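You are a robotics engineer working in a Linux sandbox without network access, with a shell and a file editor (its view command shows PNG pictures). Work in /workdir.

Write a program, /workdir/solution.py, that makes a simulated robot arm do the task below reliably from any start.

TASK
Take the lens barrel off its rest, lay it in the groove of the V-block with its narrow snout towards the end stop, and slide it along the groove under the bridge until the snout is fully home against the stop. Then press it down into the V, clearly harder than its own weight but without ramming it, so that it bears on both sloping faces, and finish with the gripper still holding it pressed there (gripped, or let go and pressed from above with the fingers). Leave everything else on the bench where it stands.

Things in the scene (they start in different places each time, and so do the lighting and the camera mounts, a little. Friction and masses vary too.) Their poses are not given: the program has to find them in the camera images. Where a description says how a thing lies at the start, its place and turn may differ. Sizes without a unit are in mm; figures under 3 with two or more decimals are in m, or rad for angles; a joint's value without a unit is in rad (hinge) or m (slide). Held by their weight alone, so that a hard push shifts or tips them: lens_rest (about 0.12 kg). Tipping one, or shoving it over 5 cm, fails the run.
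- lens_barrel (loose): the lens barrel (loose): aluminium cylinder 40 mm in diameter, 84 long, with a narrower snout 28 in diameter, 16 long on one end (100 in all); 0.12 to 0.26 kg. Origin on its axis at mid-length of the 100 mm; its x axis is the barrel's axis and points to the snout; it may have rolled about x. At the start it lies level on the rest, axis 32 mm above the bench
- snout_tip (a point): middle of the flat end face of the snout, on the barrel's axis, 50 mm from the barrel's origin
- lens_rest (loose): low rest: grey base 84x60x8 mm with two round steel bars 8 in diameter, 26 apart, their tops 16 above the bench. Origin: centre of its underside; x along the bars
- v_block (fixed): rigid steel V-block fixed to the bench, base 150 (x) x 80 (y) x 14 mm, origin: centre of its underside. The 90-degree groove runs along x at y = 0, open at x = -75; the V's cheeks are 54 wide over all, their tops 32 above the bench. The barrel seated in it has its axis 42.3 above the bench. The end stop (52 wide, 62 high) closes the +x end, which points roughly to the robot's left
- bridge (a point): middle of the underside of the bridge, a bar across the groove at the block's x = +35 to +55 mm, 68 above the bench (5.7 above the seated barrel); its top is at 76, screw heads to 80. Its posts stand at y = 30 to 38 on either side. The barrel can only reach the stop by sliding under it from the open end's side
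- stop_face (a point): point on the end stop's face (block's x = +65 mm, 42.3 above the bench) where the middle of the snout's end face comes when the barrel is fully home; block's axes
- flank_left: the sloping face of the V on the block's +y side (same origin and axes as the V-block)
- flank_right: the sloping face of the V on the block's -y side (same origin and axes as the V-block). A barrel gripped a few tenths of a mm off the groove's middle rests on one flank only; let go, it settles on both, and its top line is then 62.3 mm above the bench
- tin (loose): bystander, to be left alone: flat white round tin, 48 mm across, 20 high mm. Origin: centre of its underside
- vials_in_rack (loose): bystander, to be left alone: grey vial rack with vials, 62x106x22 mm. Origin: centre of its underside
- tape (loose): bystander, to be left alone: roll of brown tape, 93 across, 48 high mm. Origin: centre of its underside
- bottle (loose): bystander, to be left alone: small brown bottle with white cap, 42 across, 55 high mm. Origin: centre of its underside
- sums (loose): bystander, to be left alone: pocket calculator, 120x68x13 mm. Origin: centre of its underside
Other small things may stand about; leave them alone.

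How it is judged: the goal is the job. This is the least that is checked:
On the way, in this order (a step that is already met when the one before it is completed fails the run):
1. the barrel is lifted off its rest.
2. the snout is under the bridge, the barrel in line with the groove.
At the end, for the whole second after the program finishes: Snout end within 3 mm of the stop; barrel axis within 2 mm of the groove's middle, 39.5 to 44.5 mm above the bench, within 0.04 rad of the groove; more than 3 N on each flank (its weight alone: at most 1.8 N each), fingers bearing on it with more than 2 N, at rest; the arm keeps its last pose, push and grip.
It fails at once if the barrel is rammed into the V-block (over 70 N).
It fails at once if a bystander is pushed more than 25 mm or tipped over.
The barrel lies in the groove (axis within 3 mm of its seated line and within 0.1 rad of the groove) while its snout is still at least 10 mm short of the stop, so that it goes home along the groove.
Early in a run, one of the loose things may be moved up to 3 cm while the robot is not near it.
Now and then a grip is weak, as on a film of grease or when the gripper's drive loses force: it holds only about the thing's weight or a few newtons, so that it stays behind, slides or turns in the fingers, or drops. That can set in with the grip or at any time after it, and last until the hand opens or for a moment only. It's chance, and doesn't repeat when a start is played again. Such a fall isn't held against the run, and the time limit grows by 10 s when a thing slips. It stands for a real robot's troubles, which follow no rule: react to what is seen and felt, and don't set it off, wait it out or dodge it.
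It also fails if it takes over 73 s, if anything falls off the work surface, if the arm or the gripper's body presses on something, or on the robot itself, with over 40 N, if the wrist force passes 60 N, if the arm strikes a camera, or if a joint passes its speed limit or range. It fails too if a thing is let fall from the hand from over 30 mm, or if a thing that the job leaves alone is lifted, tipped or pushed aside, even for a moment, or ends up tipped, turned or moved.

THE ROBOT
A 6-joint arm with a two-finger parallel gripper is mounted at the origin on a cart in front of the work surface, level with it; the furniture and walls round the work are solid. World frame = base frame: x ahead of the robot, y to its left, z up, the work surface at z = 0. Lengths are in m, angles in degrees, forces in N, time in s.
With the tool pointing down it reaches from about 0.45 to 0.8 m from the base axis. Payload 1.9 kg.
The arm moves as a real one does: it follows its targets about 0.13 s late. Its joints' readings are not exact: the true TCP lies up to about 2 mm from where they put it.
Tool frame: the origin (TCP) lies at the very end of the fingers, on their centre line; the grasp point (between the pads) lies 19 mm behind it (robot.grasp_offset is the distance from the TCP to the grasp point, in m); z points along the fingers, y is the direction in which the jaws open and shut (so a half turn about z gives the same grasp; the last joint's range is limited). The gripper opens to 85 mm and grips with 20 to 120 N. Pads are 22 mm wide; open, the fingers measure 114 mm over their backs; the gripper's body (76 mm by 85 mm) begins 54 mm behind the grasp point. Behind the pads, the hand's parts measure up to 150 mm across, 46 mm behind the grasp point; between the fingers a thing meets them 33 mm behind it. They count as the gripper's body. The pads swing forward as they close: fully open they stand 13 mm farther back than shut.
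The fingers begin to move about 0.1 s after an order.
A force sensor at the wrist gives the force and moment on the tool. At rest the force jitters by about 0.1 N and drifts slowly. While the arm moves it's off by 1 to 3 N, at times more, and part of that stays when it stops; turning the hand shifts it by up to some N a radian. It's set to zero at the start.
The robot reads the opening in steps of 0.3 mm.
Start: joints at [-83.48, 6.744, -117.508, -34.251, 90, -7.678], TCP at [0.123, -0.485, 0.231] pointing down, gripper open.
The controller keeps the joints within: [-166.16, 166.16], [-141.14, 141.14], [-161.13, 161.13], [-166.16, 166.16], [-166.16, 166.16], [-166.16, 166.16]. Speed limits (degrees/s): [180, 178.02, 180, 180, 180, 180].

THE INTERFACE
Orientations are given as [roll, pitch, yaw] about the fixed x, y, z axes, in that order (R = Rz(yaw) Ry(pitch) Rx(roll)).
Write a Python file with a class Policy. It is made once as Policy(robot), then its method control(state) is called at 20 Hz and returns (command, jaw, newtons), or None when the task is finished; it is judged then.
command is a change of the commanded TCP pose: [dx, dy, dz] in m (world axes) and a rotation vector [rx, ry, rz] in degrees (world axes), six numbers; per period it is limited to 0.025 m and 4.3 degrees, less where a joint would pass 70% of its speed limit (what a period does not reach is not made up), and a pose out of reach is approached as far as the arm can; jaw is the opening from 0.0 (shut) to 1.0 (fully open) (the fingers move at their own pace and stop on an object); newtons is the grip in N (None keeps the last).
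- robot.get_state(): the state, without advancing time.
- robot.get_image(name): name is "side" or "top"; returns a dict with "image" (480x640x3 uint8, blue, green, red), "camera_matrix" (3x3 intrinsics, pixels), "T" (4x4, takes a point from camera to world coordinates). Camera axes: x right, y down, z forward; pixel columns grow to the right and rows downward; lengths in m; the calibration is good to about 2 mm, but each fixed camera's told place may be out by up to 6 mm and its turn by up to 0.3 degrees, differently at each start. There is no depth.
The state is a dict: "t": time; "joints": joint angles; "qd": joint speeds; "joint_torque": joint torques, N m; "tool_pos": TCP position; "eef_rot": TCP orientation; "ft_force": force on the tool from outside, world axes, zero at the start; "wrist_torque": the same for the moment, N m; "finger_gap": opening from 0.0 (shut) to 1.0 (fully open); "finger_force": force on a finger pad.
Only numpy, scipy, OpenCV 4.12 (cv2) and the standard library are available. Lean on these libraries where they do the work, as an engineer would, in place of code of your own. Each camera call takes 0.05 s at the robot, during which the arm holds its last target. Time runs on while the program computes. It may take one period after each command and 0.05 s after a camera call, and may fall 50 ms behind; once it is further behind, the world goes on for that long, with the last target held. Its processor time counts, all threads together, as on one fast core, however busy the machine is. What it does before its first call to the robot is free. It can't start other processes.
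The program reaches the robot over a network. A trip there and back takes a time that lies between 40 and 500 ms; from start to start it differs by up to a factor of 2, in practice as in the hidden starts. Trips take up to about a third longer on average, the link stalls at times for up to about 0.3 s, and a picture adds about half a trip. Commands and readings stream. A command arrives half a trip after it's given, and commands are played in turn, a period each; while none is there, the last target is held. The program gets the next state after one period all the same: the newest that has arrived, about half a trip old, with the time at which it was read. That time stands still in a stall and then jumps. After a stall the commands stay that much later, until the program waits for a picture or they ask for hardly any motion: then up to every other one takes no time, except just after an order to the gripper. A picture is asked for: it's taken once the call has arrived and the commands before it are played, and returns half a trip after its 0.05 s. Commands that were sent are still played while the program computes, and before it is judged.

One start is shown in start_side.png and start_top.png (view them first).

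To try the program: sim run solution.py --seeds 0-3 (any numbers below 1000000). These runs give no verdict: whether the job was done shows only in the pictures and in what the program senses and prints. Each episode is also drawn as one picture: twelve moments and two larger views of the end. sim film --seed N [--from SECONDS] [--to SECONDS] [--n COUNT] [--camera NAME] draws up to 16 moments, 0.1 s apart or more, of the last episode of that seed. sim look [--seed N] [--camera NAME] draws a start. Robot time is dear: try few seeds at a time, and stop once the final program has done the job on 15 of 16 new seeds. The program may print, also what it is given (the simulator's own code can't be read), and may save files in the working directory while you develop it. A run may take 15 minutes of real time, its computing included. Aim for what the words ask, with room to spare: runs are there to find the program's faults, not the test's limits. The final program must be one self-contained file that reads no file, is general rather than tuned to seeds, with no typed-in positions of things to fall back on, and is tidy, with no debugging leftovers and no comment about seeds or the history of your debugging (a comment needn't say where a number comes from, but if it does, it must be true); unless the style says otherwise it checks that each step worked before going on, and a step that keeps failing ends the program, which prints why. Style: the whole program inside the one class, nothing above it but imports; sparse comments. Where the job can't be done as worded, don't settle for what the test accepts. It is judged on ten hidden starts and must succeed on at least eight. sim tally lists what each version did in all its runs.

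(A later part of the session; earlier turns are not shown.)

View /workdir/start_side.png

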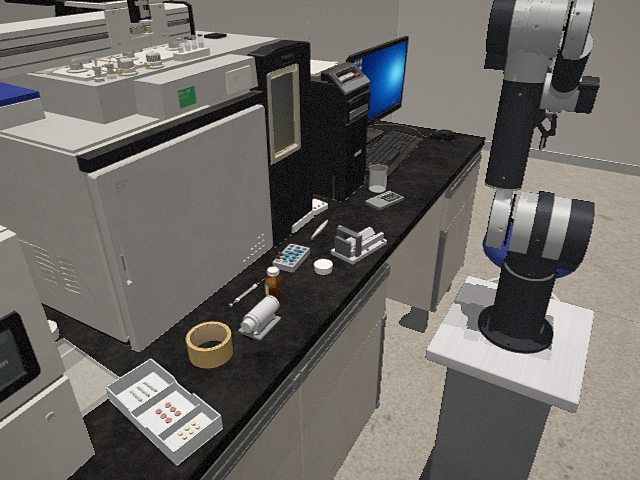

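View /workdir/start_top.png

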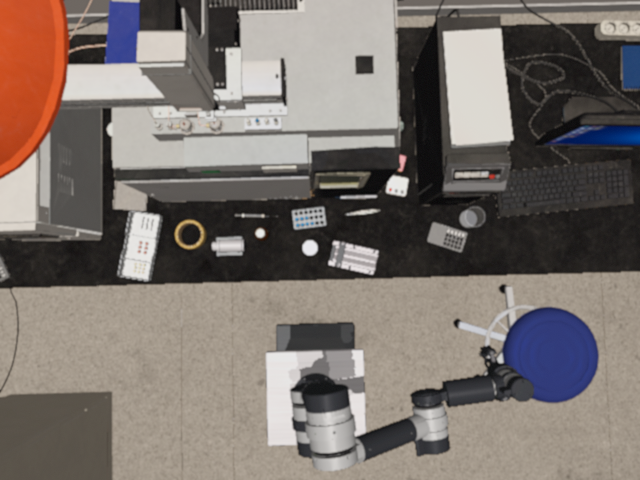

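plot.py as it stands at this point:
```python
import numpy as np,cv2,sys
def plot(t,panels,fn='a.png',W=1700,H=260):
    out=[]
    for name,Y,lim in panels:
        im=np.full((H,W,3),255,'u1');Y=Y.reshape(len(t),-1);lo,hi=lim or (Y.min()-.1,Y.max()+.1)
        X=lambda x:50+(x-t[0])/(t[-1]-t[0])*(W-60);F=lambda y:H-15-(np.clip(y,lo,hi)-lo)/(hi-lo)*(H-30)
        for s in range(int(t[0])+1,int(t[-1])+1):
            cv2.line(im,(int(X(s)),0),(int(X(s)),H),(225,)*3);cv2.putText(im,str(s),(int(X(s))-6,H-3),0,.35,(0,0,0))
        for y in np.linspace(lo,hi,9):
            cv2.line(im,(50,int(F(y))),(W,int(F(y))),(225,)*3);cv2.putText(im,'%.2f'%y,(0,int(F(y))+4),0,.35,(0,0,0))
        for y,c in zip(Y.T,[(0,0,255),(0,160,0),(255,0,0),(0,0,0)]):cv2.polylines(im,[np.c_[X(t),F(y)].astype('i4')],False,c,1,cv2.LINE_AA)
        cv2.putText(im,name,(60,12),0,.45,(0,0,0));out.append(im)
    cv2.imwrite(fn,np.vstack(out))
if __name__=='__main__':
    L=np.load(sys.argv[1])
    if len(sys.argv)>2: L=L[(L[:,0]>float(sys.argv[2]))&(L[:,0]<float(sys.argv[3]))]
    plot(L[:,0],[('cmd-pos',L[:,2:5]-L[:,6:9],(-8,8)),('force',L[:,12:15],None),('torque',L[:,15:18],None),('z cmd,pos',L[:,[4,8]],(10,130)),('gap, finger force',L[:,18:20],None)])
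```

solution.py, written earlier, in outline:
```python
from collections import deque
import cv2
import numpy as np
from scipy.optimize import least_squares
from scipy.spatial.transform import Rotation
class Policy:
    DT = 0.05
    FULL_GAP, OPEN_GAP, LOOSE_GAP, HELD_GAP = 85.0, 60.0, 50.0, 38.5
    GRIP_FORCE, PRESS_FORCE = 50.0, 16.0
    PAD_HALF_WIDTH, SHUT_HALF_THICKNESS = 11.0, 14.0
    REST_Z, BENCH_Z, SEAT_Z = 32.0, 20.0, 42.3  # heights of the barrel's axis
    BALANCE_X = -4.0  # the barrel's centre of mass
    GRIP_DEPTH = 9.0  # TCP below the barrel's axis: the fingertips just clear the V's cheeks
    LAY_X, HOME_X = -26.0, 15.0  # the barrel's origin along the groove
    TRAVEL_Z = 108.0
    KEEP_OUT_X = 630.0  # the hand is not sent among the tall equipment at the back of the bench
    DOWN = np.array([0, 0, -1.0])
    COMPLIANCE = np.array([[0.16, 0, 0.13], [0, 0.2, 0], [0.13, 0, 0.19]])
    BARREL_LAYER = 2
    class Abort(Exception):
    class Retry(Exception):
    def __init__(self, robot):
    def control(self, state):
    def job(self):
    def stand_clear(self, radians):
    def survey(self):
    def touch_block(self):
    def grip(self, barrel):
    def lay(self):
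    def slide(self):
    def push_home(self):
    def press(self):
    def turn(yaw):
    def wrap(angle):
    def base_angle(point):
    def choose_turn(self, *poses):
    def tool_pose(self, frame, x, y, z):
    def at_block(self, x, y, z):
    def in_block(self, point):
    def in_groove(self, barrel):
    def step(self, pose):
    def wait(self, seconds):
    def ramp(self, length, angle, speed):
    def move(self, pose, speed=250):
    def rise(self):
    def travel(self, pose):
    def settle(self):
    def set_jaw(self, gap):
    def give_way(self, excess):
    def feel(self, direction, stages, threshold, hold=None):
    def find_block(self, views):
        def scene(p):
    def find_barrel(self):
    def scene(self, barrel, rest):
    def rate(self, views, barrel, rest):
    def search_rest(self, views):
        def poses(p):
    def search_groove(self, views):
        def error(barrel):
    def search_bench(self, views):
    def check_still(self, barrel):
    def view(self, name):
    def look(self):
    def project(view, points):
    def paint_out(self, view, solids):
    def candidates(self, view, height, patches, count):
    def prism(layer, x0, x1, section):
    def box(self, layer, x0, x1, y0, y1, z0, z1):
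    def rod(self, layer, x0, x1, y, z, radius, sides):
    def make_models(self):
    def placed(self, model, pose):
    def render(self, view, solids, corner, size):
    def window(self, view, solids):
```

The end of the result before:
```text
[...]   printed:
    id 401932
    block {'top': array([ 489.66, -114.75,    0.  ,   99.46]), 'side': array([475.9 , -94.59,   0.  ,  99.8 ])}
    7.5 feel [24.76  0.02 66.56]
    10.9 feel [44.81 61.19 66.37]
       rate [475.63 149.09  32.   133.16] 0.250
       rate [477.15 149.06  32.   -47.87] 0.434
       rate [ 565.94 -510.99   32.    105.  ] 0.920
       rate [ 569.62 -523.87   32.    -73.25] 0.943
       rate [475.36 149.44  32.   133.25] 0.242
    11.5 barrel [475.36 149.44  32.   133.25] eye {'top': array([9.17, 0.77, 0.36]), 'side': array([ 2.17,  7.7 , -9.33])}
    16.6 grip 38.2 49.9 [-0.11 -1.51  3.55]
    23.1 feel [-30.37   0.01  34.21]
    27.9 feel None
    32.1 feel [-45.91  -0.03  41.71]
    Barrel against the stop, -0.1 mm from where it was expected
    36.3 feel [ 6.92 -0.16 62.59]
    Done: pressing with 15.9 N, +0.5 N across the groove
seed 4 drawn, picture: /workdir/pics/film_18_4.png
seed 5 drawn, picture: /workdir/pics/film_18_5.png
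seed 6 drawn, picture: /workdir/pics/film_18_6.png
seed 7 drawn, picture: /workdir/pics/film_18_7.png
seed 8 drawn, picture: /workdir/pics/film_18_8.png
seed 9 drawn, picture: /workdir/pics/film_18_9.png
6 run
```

```bash
cd /workdir; python3 plot.py data/log429912.npy 17 46; cp a.png c.png; python3 plot.py data/log429042.npy; cat > v3.py <<'E'
import pickle,sys,cv2,numpy as np
def proj(c,P):
    T=np.linalg.inv(c['T']);q=P@T[:3,:3].T+T[:3,3];q=q@c['camera_matrix'].T;return q[...,:2]/q[...,2:]
rows=[]
for f in sys.argv[1:]:
    S=[s for s in pickle.load(open('data/r%s.pkl'%f,'rb')) if s['name']=='top'];row=[]
    for s in S[:2]:
        X,Y=np.meshgrid(np.arange(.7,.35,-.0013),np.arange(.55,-.55,-.0013),indexing='ij')
        uv=proj(s['shot'],np.stack([X,Y,0*X],-1)+S[1]['eye']['top']/1000).astype('f4')
        row.append(cv2.remap(s['shot']['image'],uv,None,cv2.INTER_CUBIC))
    rows.append(np.hstack(row))
cv2.imwrite('b.png',np.vstack(rows))
E
python3 v3.py 429912 404331 412111 429042 403202 401932
```

View /workdir/a.png

View /workdir/c.png

View /workdir/b.png

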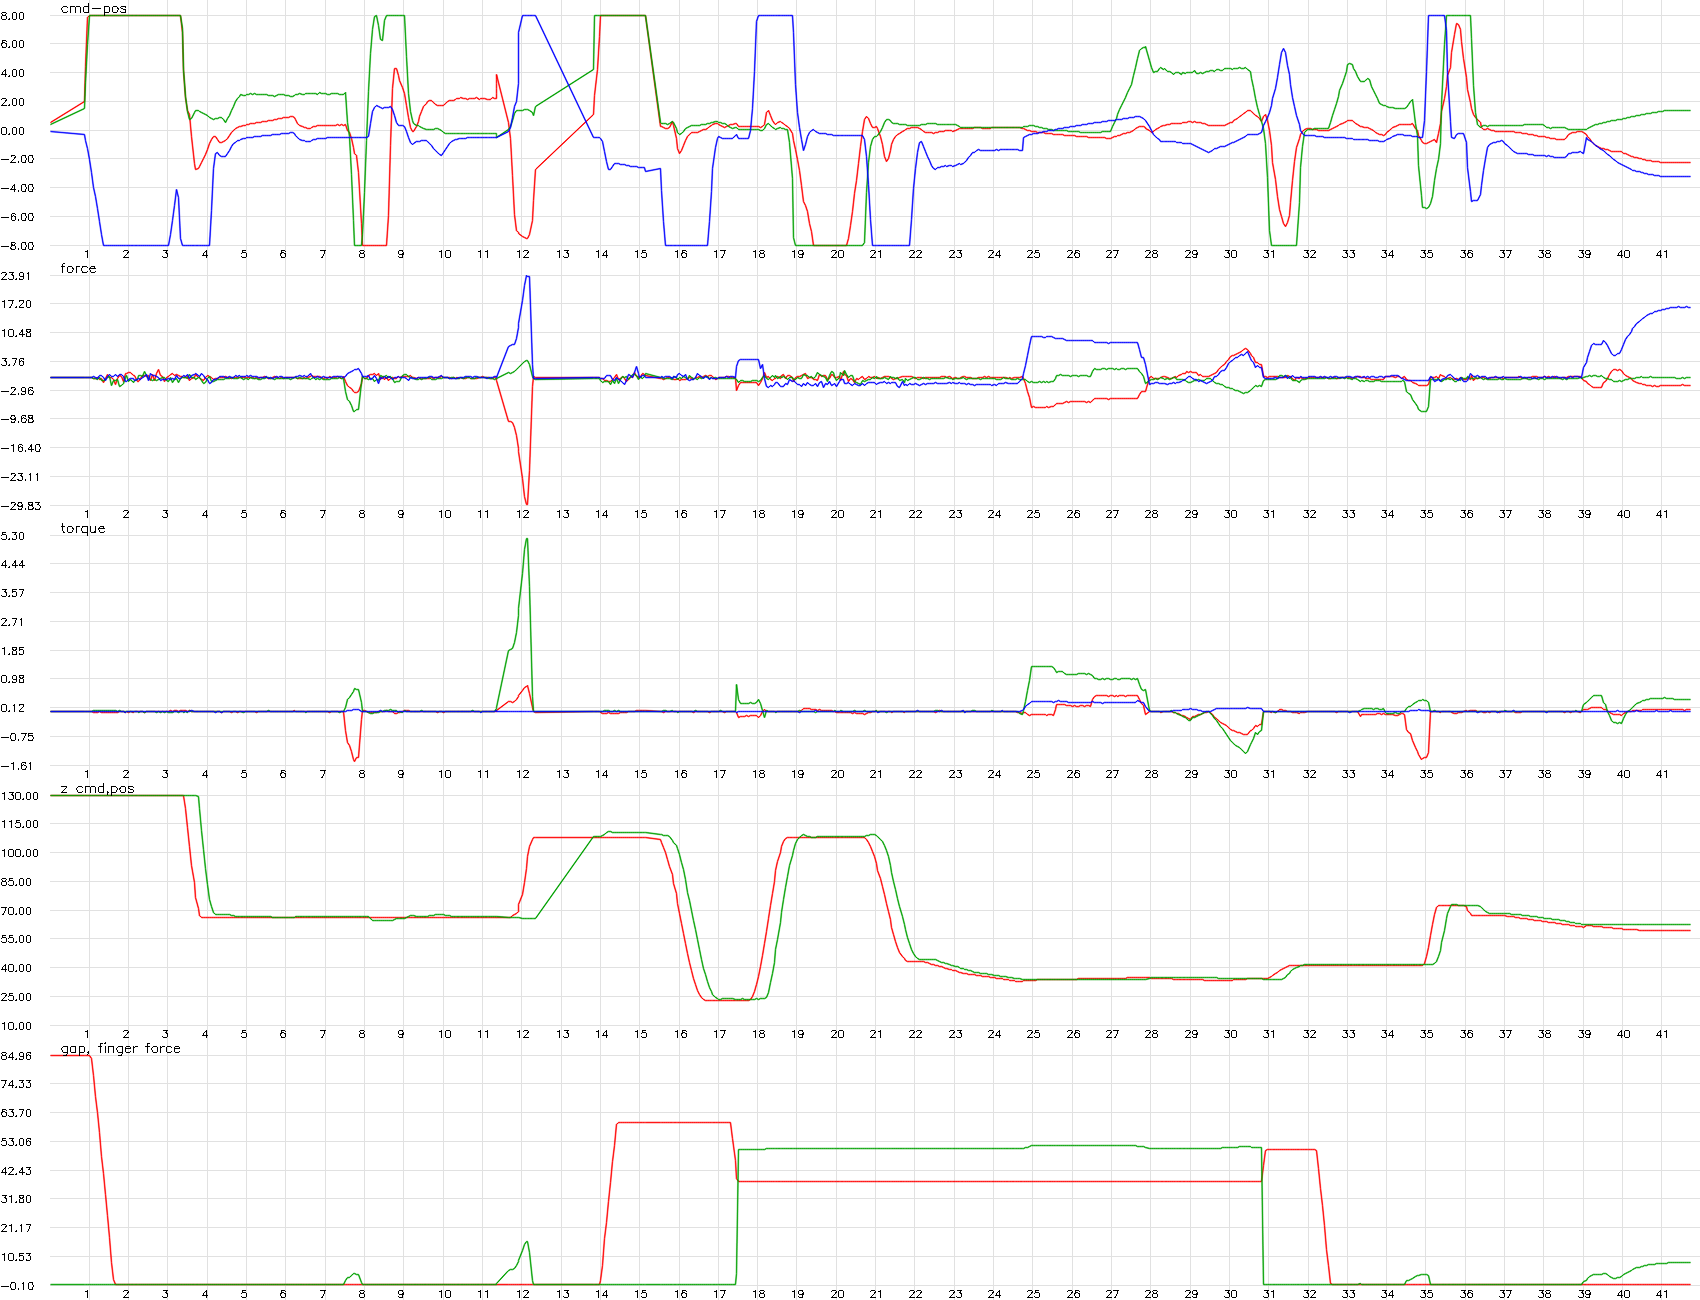

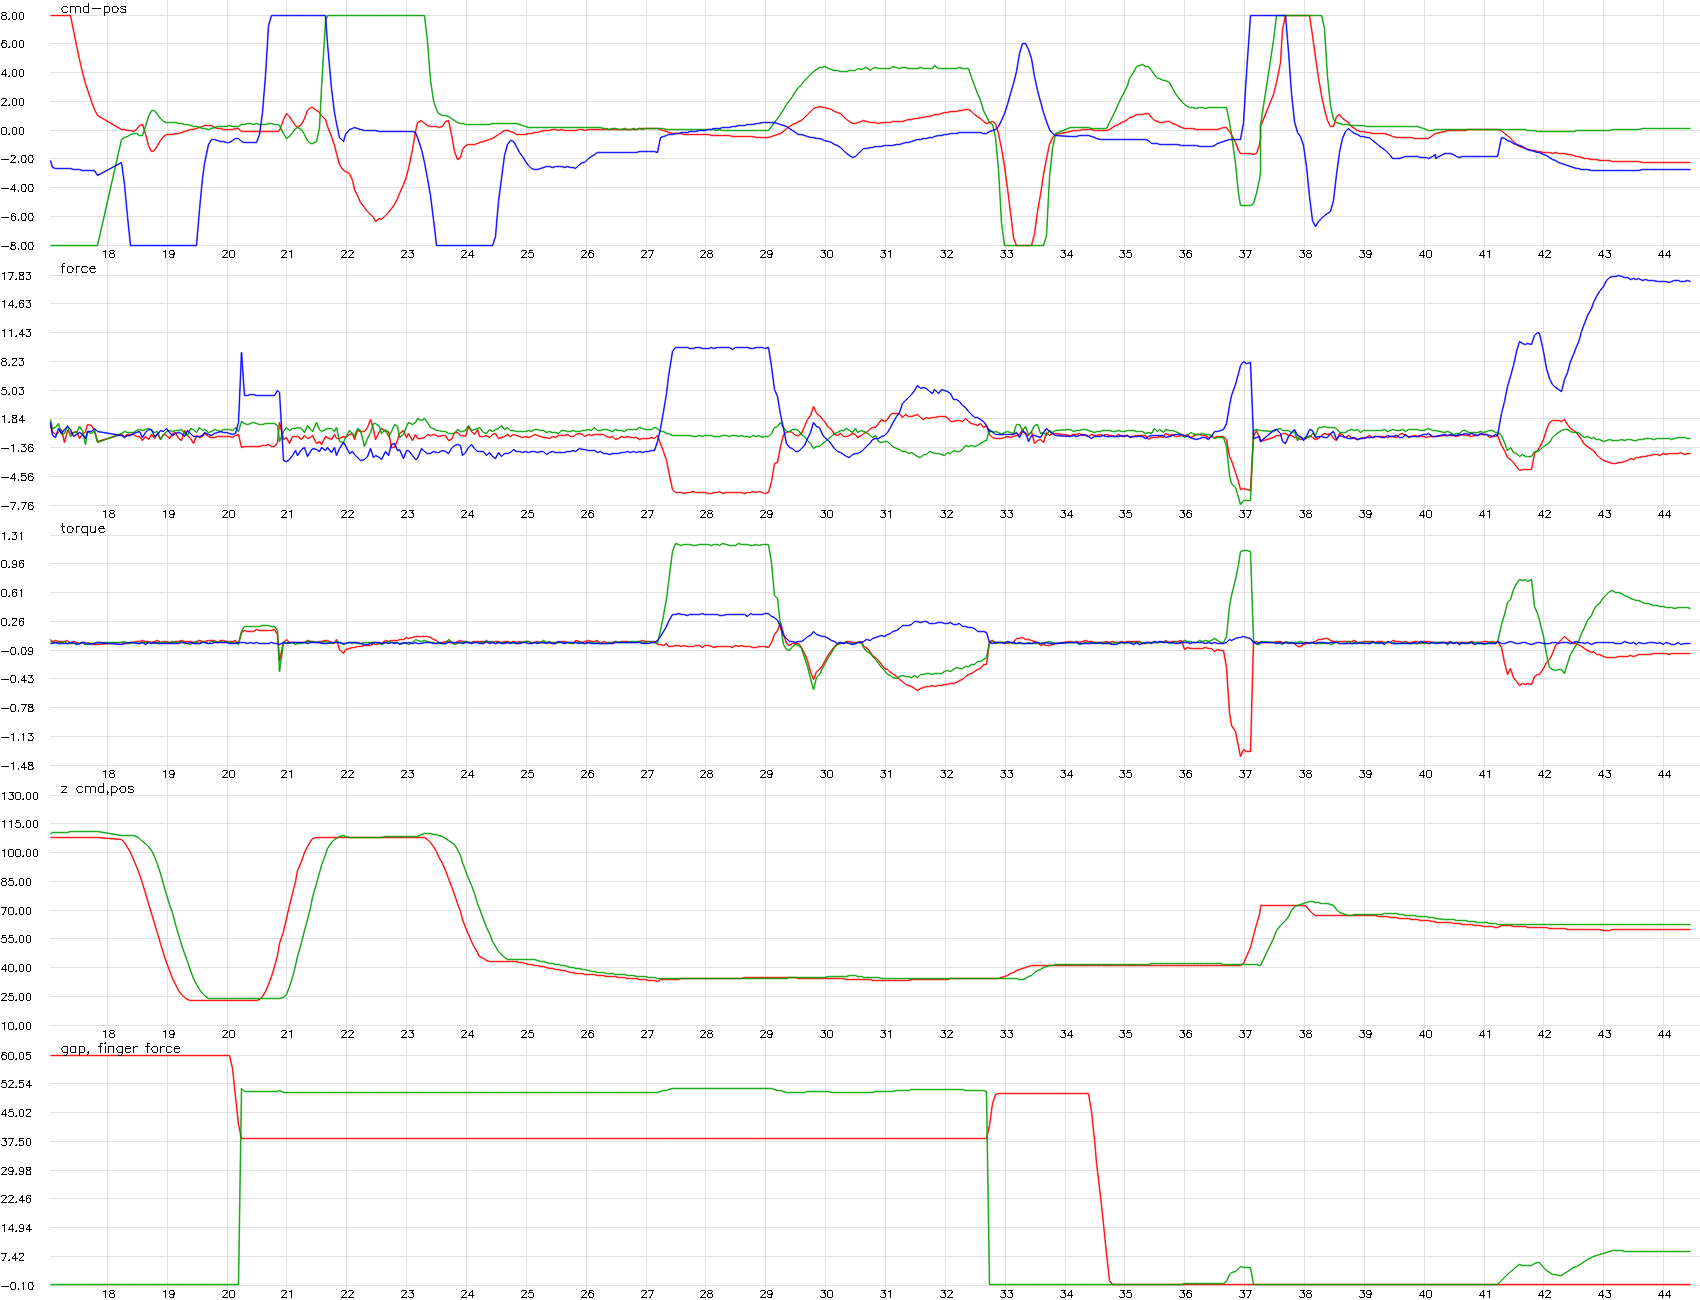

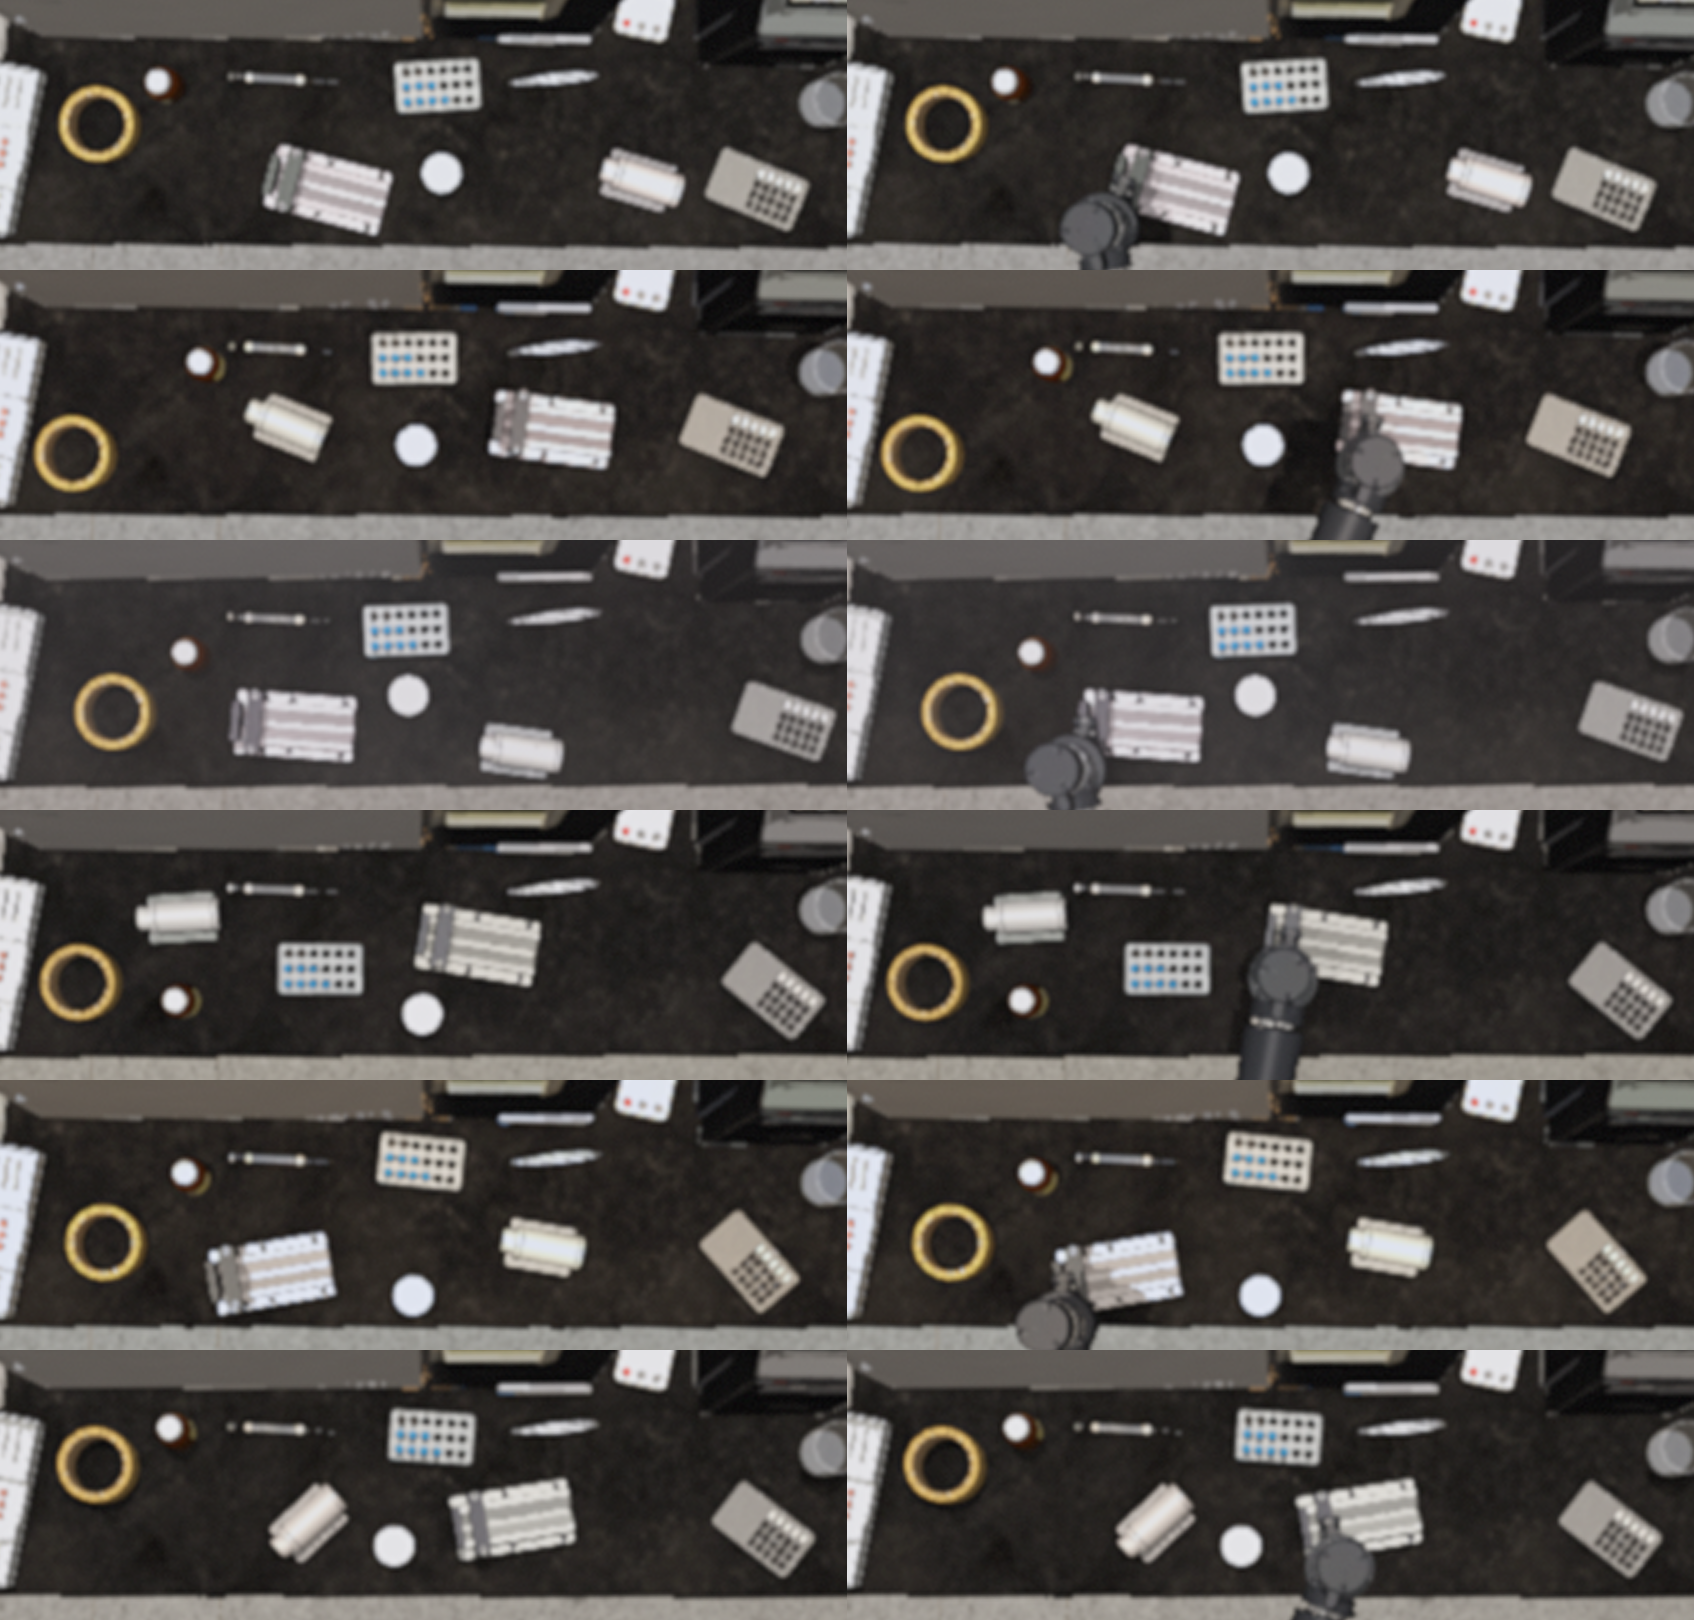

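```bash
cd /workdir; cat > t3.py <<'E'
import pickle,cv2,numpy as np
from solution import Policy
out=[]
for f,(x,y) in (('429912',(594,335)),('429042',(453,312)),('412111',(554,300))):
    S=pickle.load(open('data/r%s.pkl'%f,'rb'));eye=S[-1]['eye']
    V={s['name']:dict(K=s['shot']['camera_matrix'],R=s['shot']['T'][:3,:3],eye=1000*s['shot']['T'][:3,3]-eye[s['name']],im=s['shot']['image']) for s in S[:2]}
    t=V['top'];u,v=Policy.project(t,np.array([x,y,60.])).astype(int);m=cv2.moments((t['im'][v-10:v+11,u-10:u+11,0]>130).astype('u1'))
    d=t['R']@np.linalg.solve(t['K'],[u-10+m['m10']/m['m00'],v-10+m['m01']/m['m00'],1]);s=V['side']
    c=Policy.project(s,np.array([x,y,35.])).astype(int)-35;im=cv2.resize(s['im'][c[1]:c[1]+70,c[0]:c[0]+70],None,fx=8,fy=8,interpolation=cv2.INTER_CUBIC)
    for z in (55,65,75,85):
        p=(Policy.project(s,t['eye']+d*(z-t['eye'][2])/d[2])-c+.5)*8;cv2.circle(im,tuple(p.astype(int)),3,(0,0,255),-1);cv2.putText(im,str(z),tuple(p.astype(int)+[8,4]),0,.5,(0,0,255))
    out.append(im)
cv2.imwrite('a.png',np.hstack(out))
E
python3 t3.py; for s in $(seq 20 43); do sim look --seed $s --camera top >/dev/null; done; ls pics | grep look | head -5; python3 -c "
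import cv2,glob,numpy as np
I=[cv2.resize(cv2.imread(glob.glob('pics/look_%d*.png'%s)[0])[175:305,160:490],None,fx=1.6,fy=1.6) for s in range(20,44)]
cv2.imwrite('b.png',np.vstack([np.hstack(I[i:i+3]) for i in range(0,24,3)]))"
```

View /workdir/a.png

View /workdir/b.png

```text
look_1.png
look_10.png
look_11.png
look_12.png
look_13.png
Traceback (most recent call last):
  File "<string>", line 3, in <module>
    I=[cv2.resize(cv2.imread(glob.glob('pics/look_%d*.png'%s)[0])[175:305,160:490],None,fx=1.6,fy=1.6) for s in range(20,44)]
                             ~~~~~~~~~~~~~~~~~~~~~~~~~~~~~~~~^^^
IndexError: list index out of range
```

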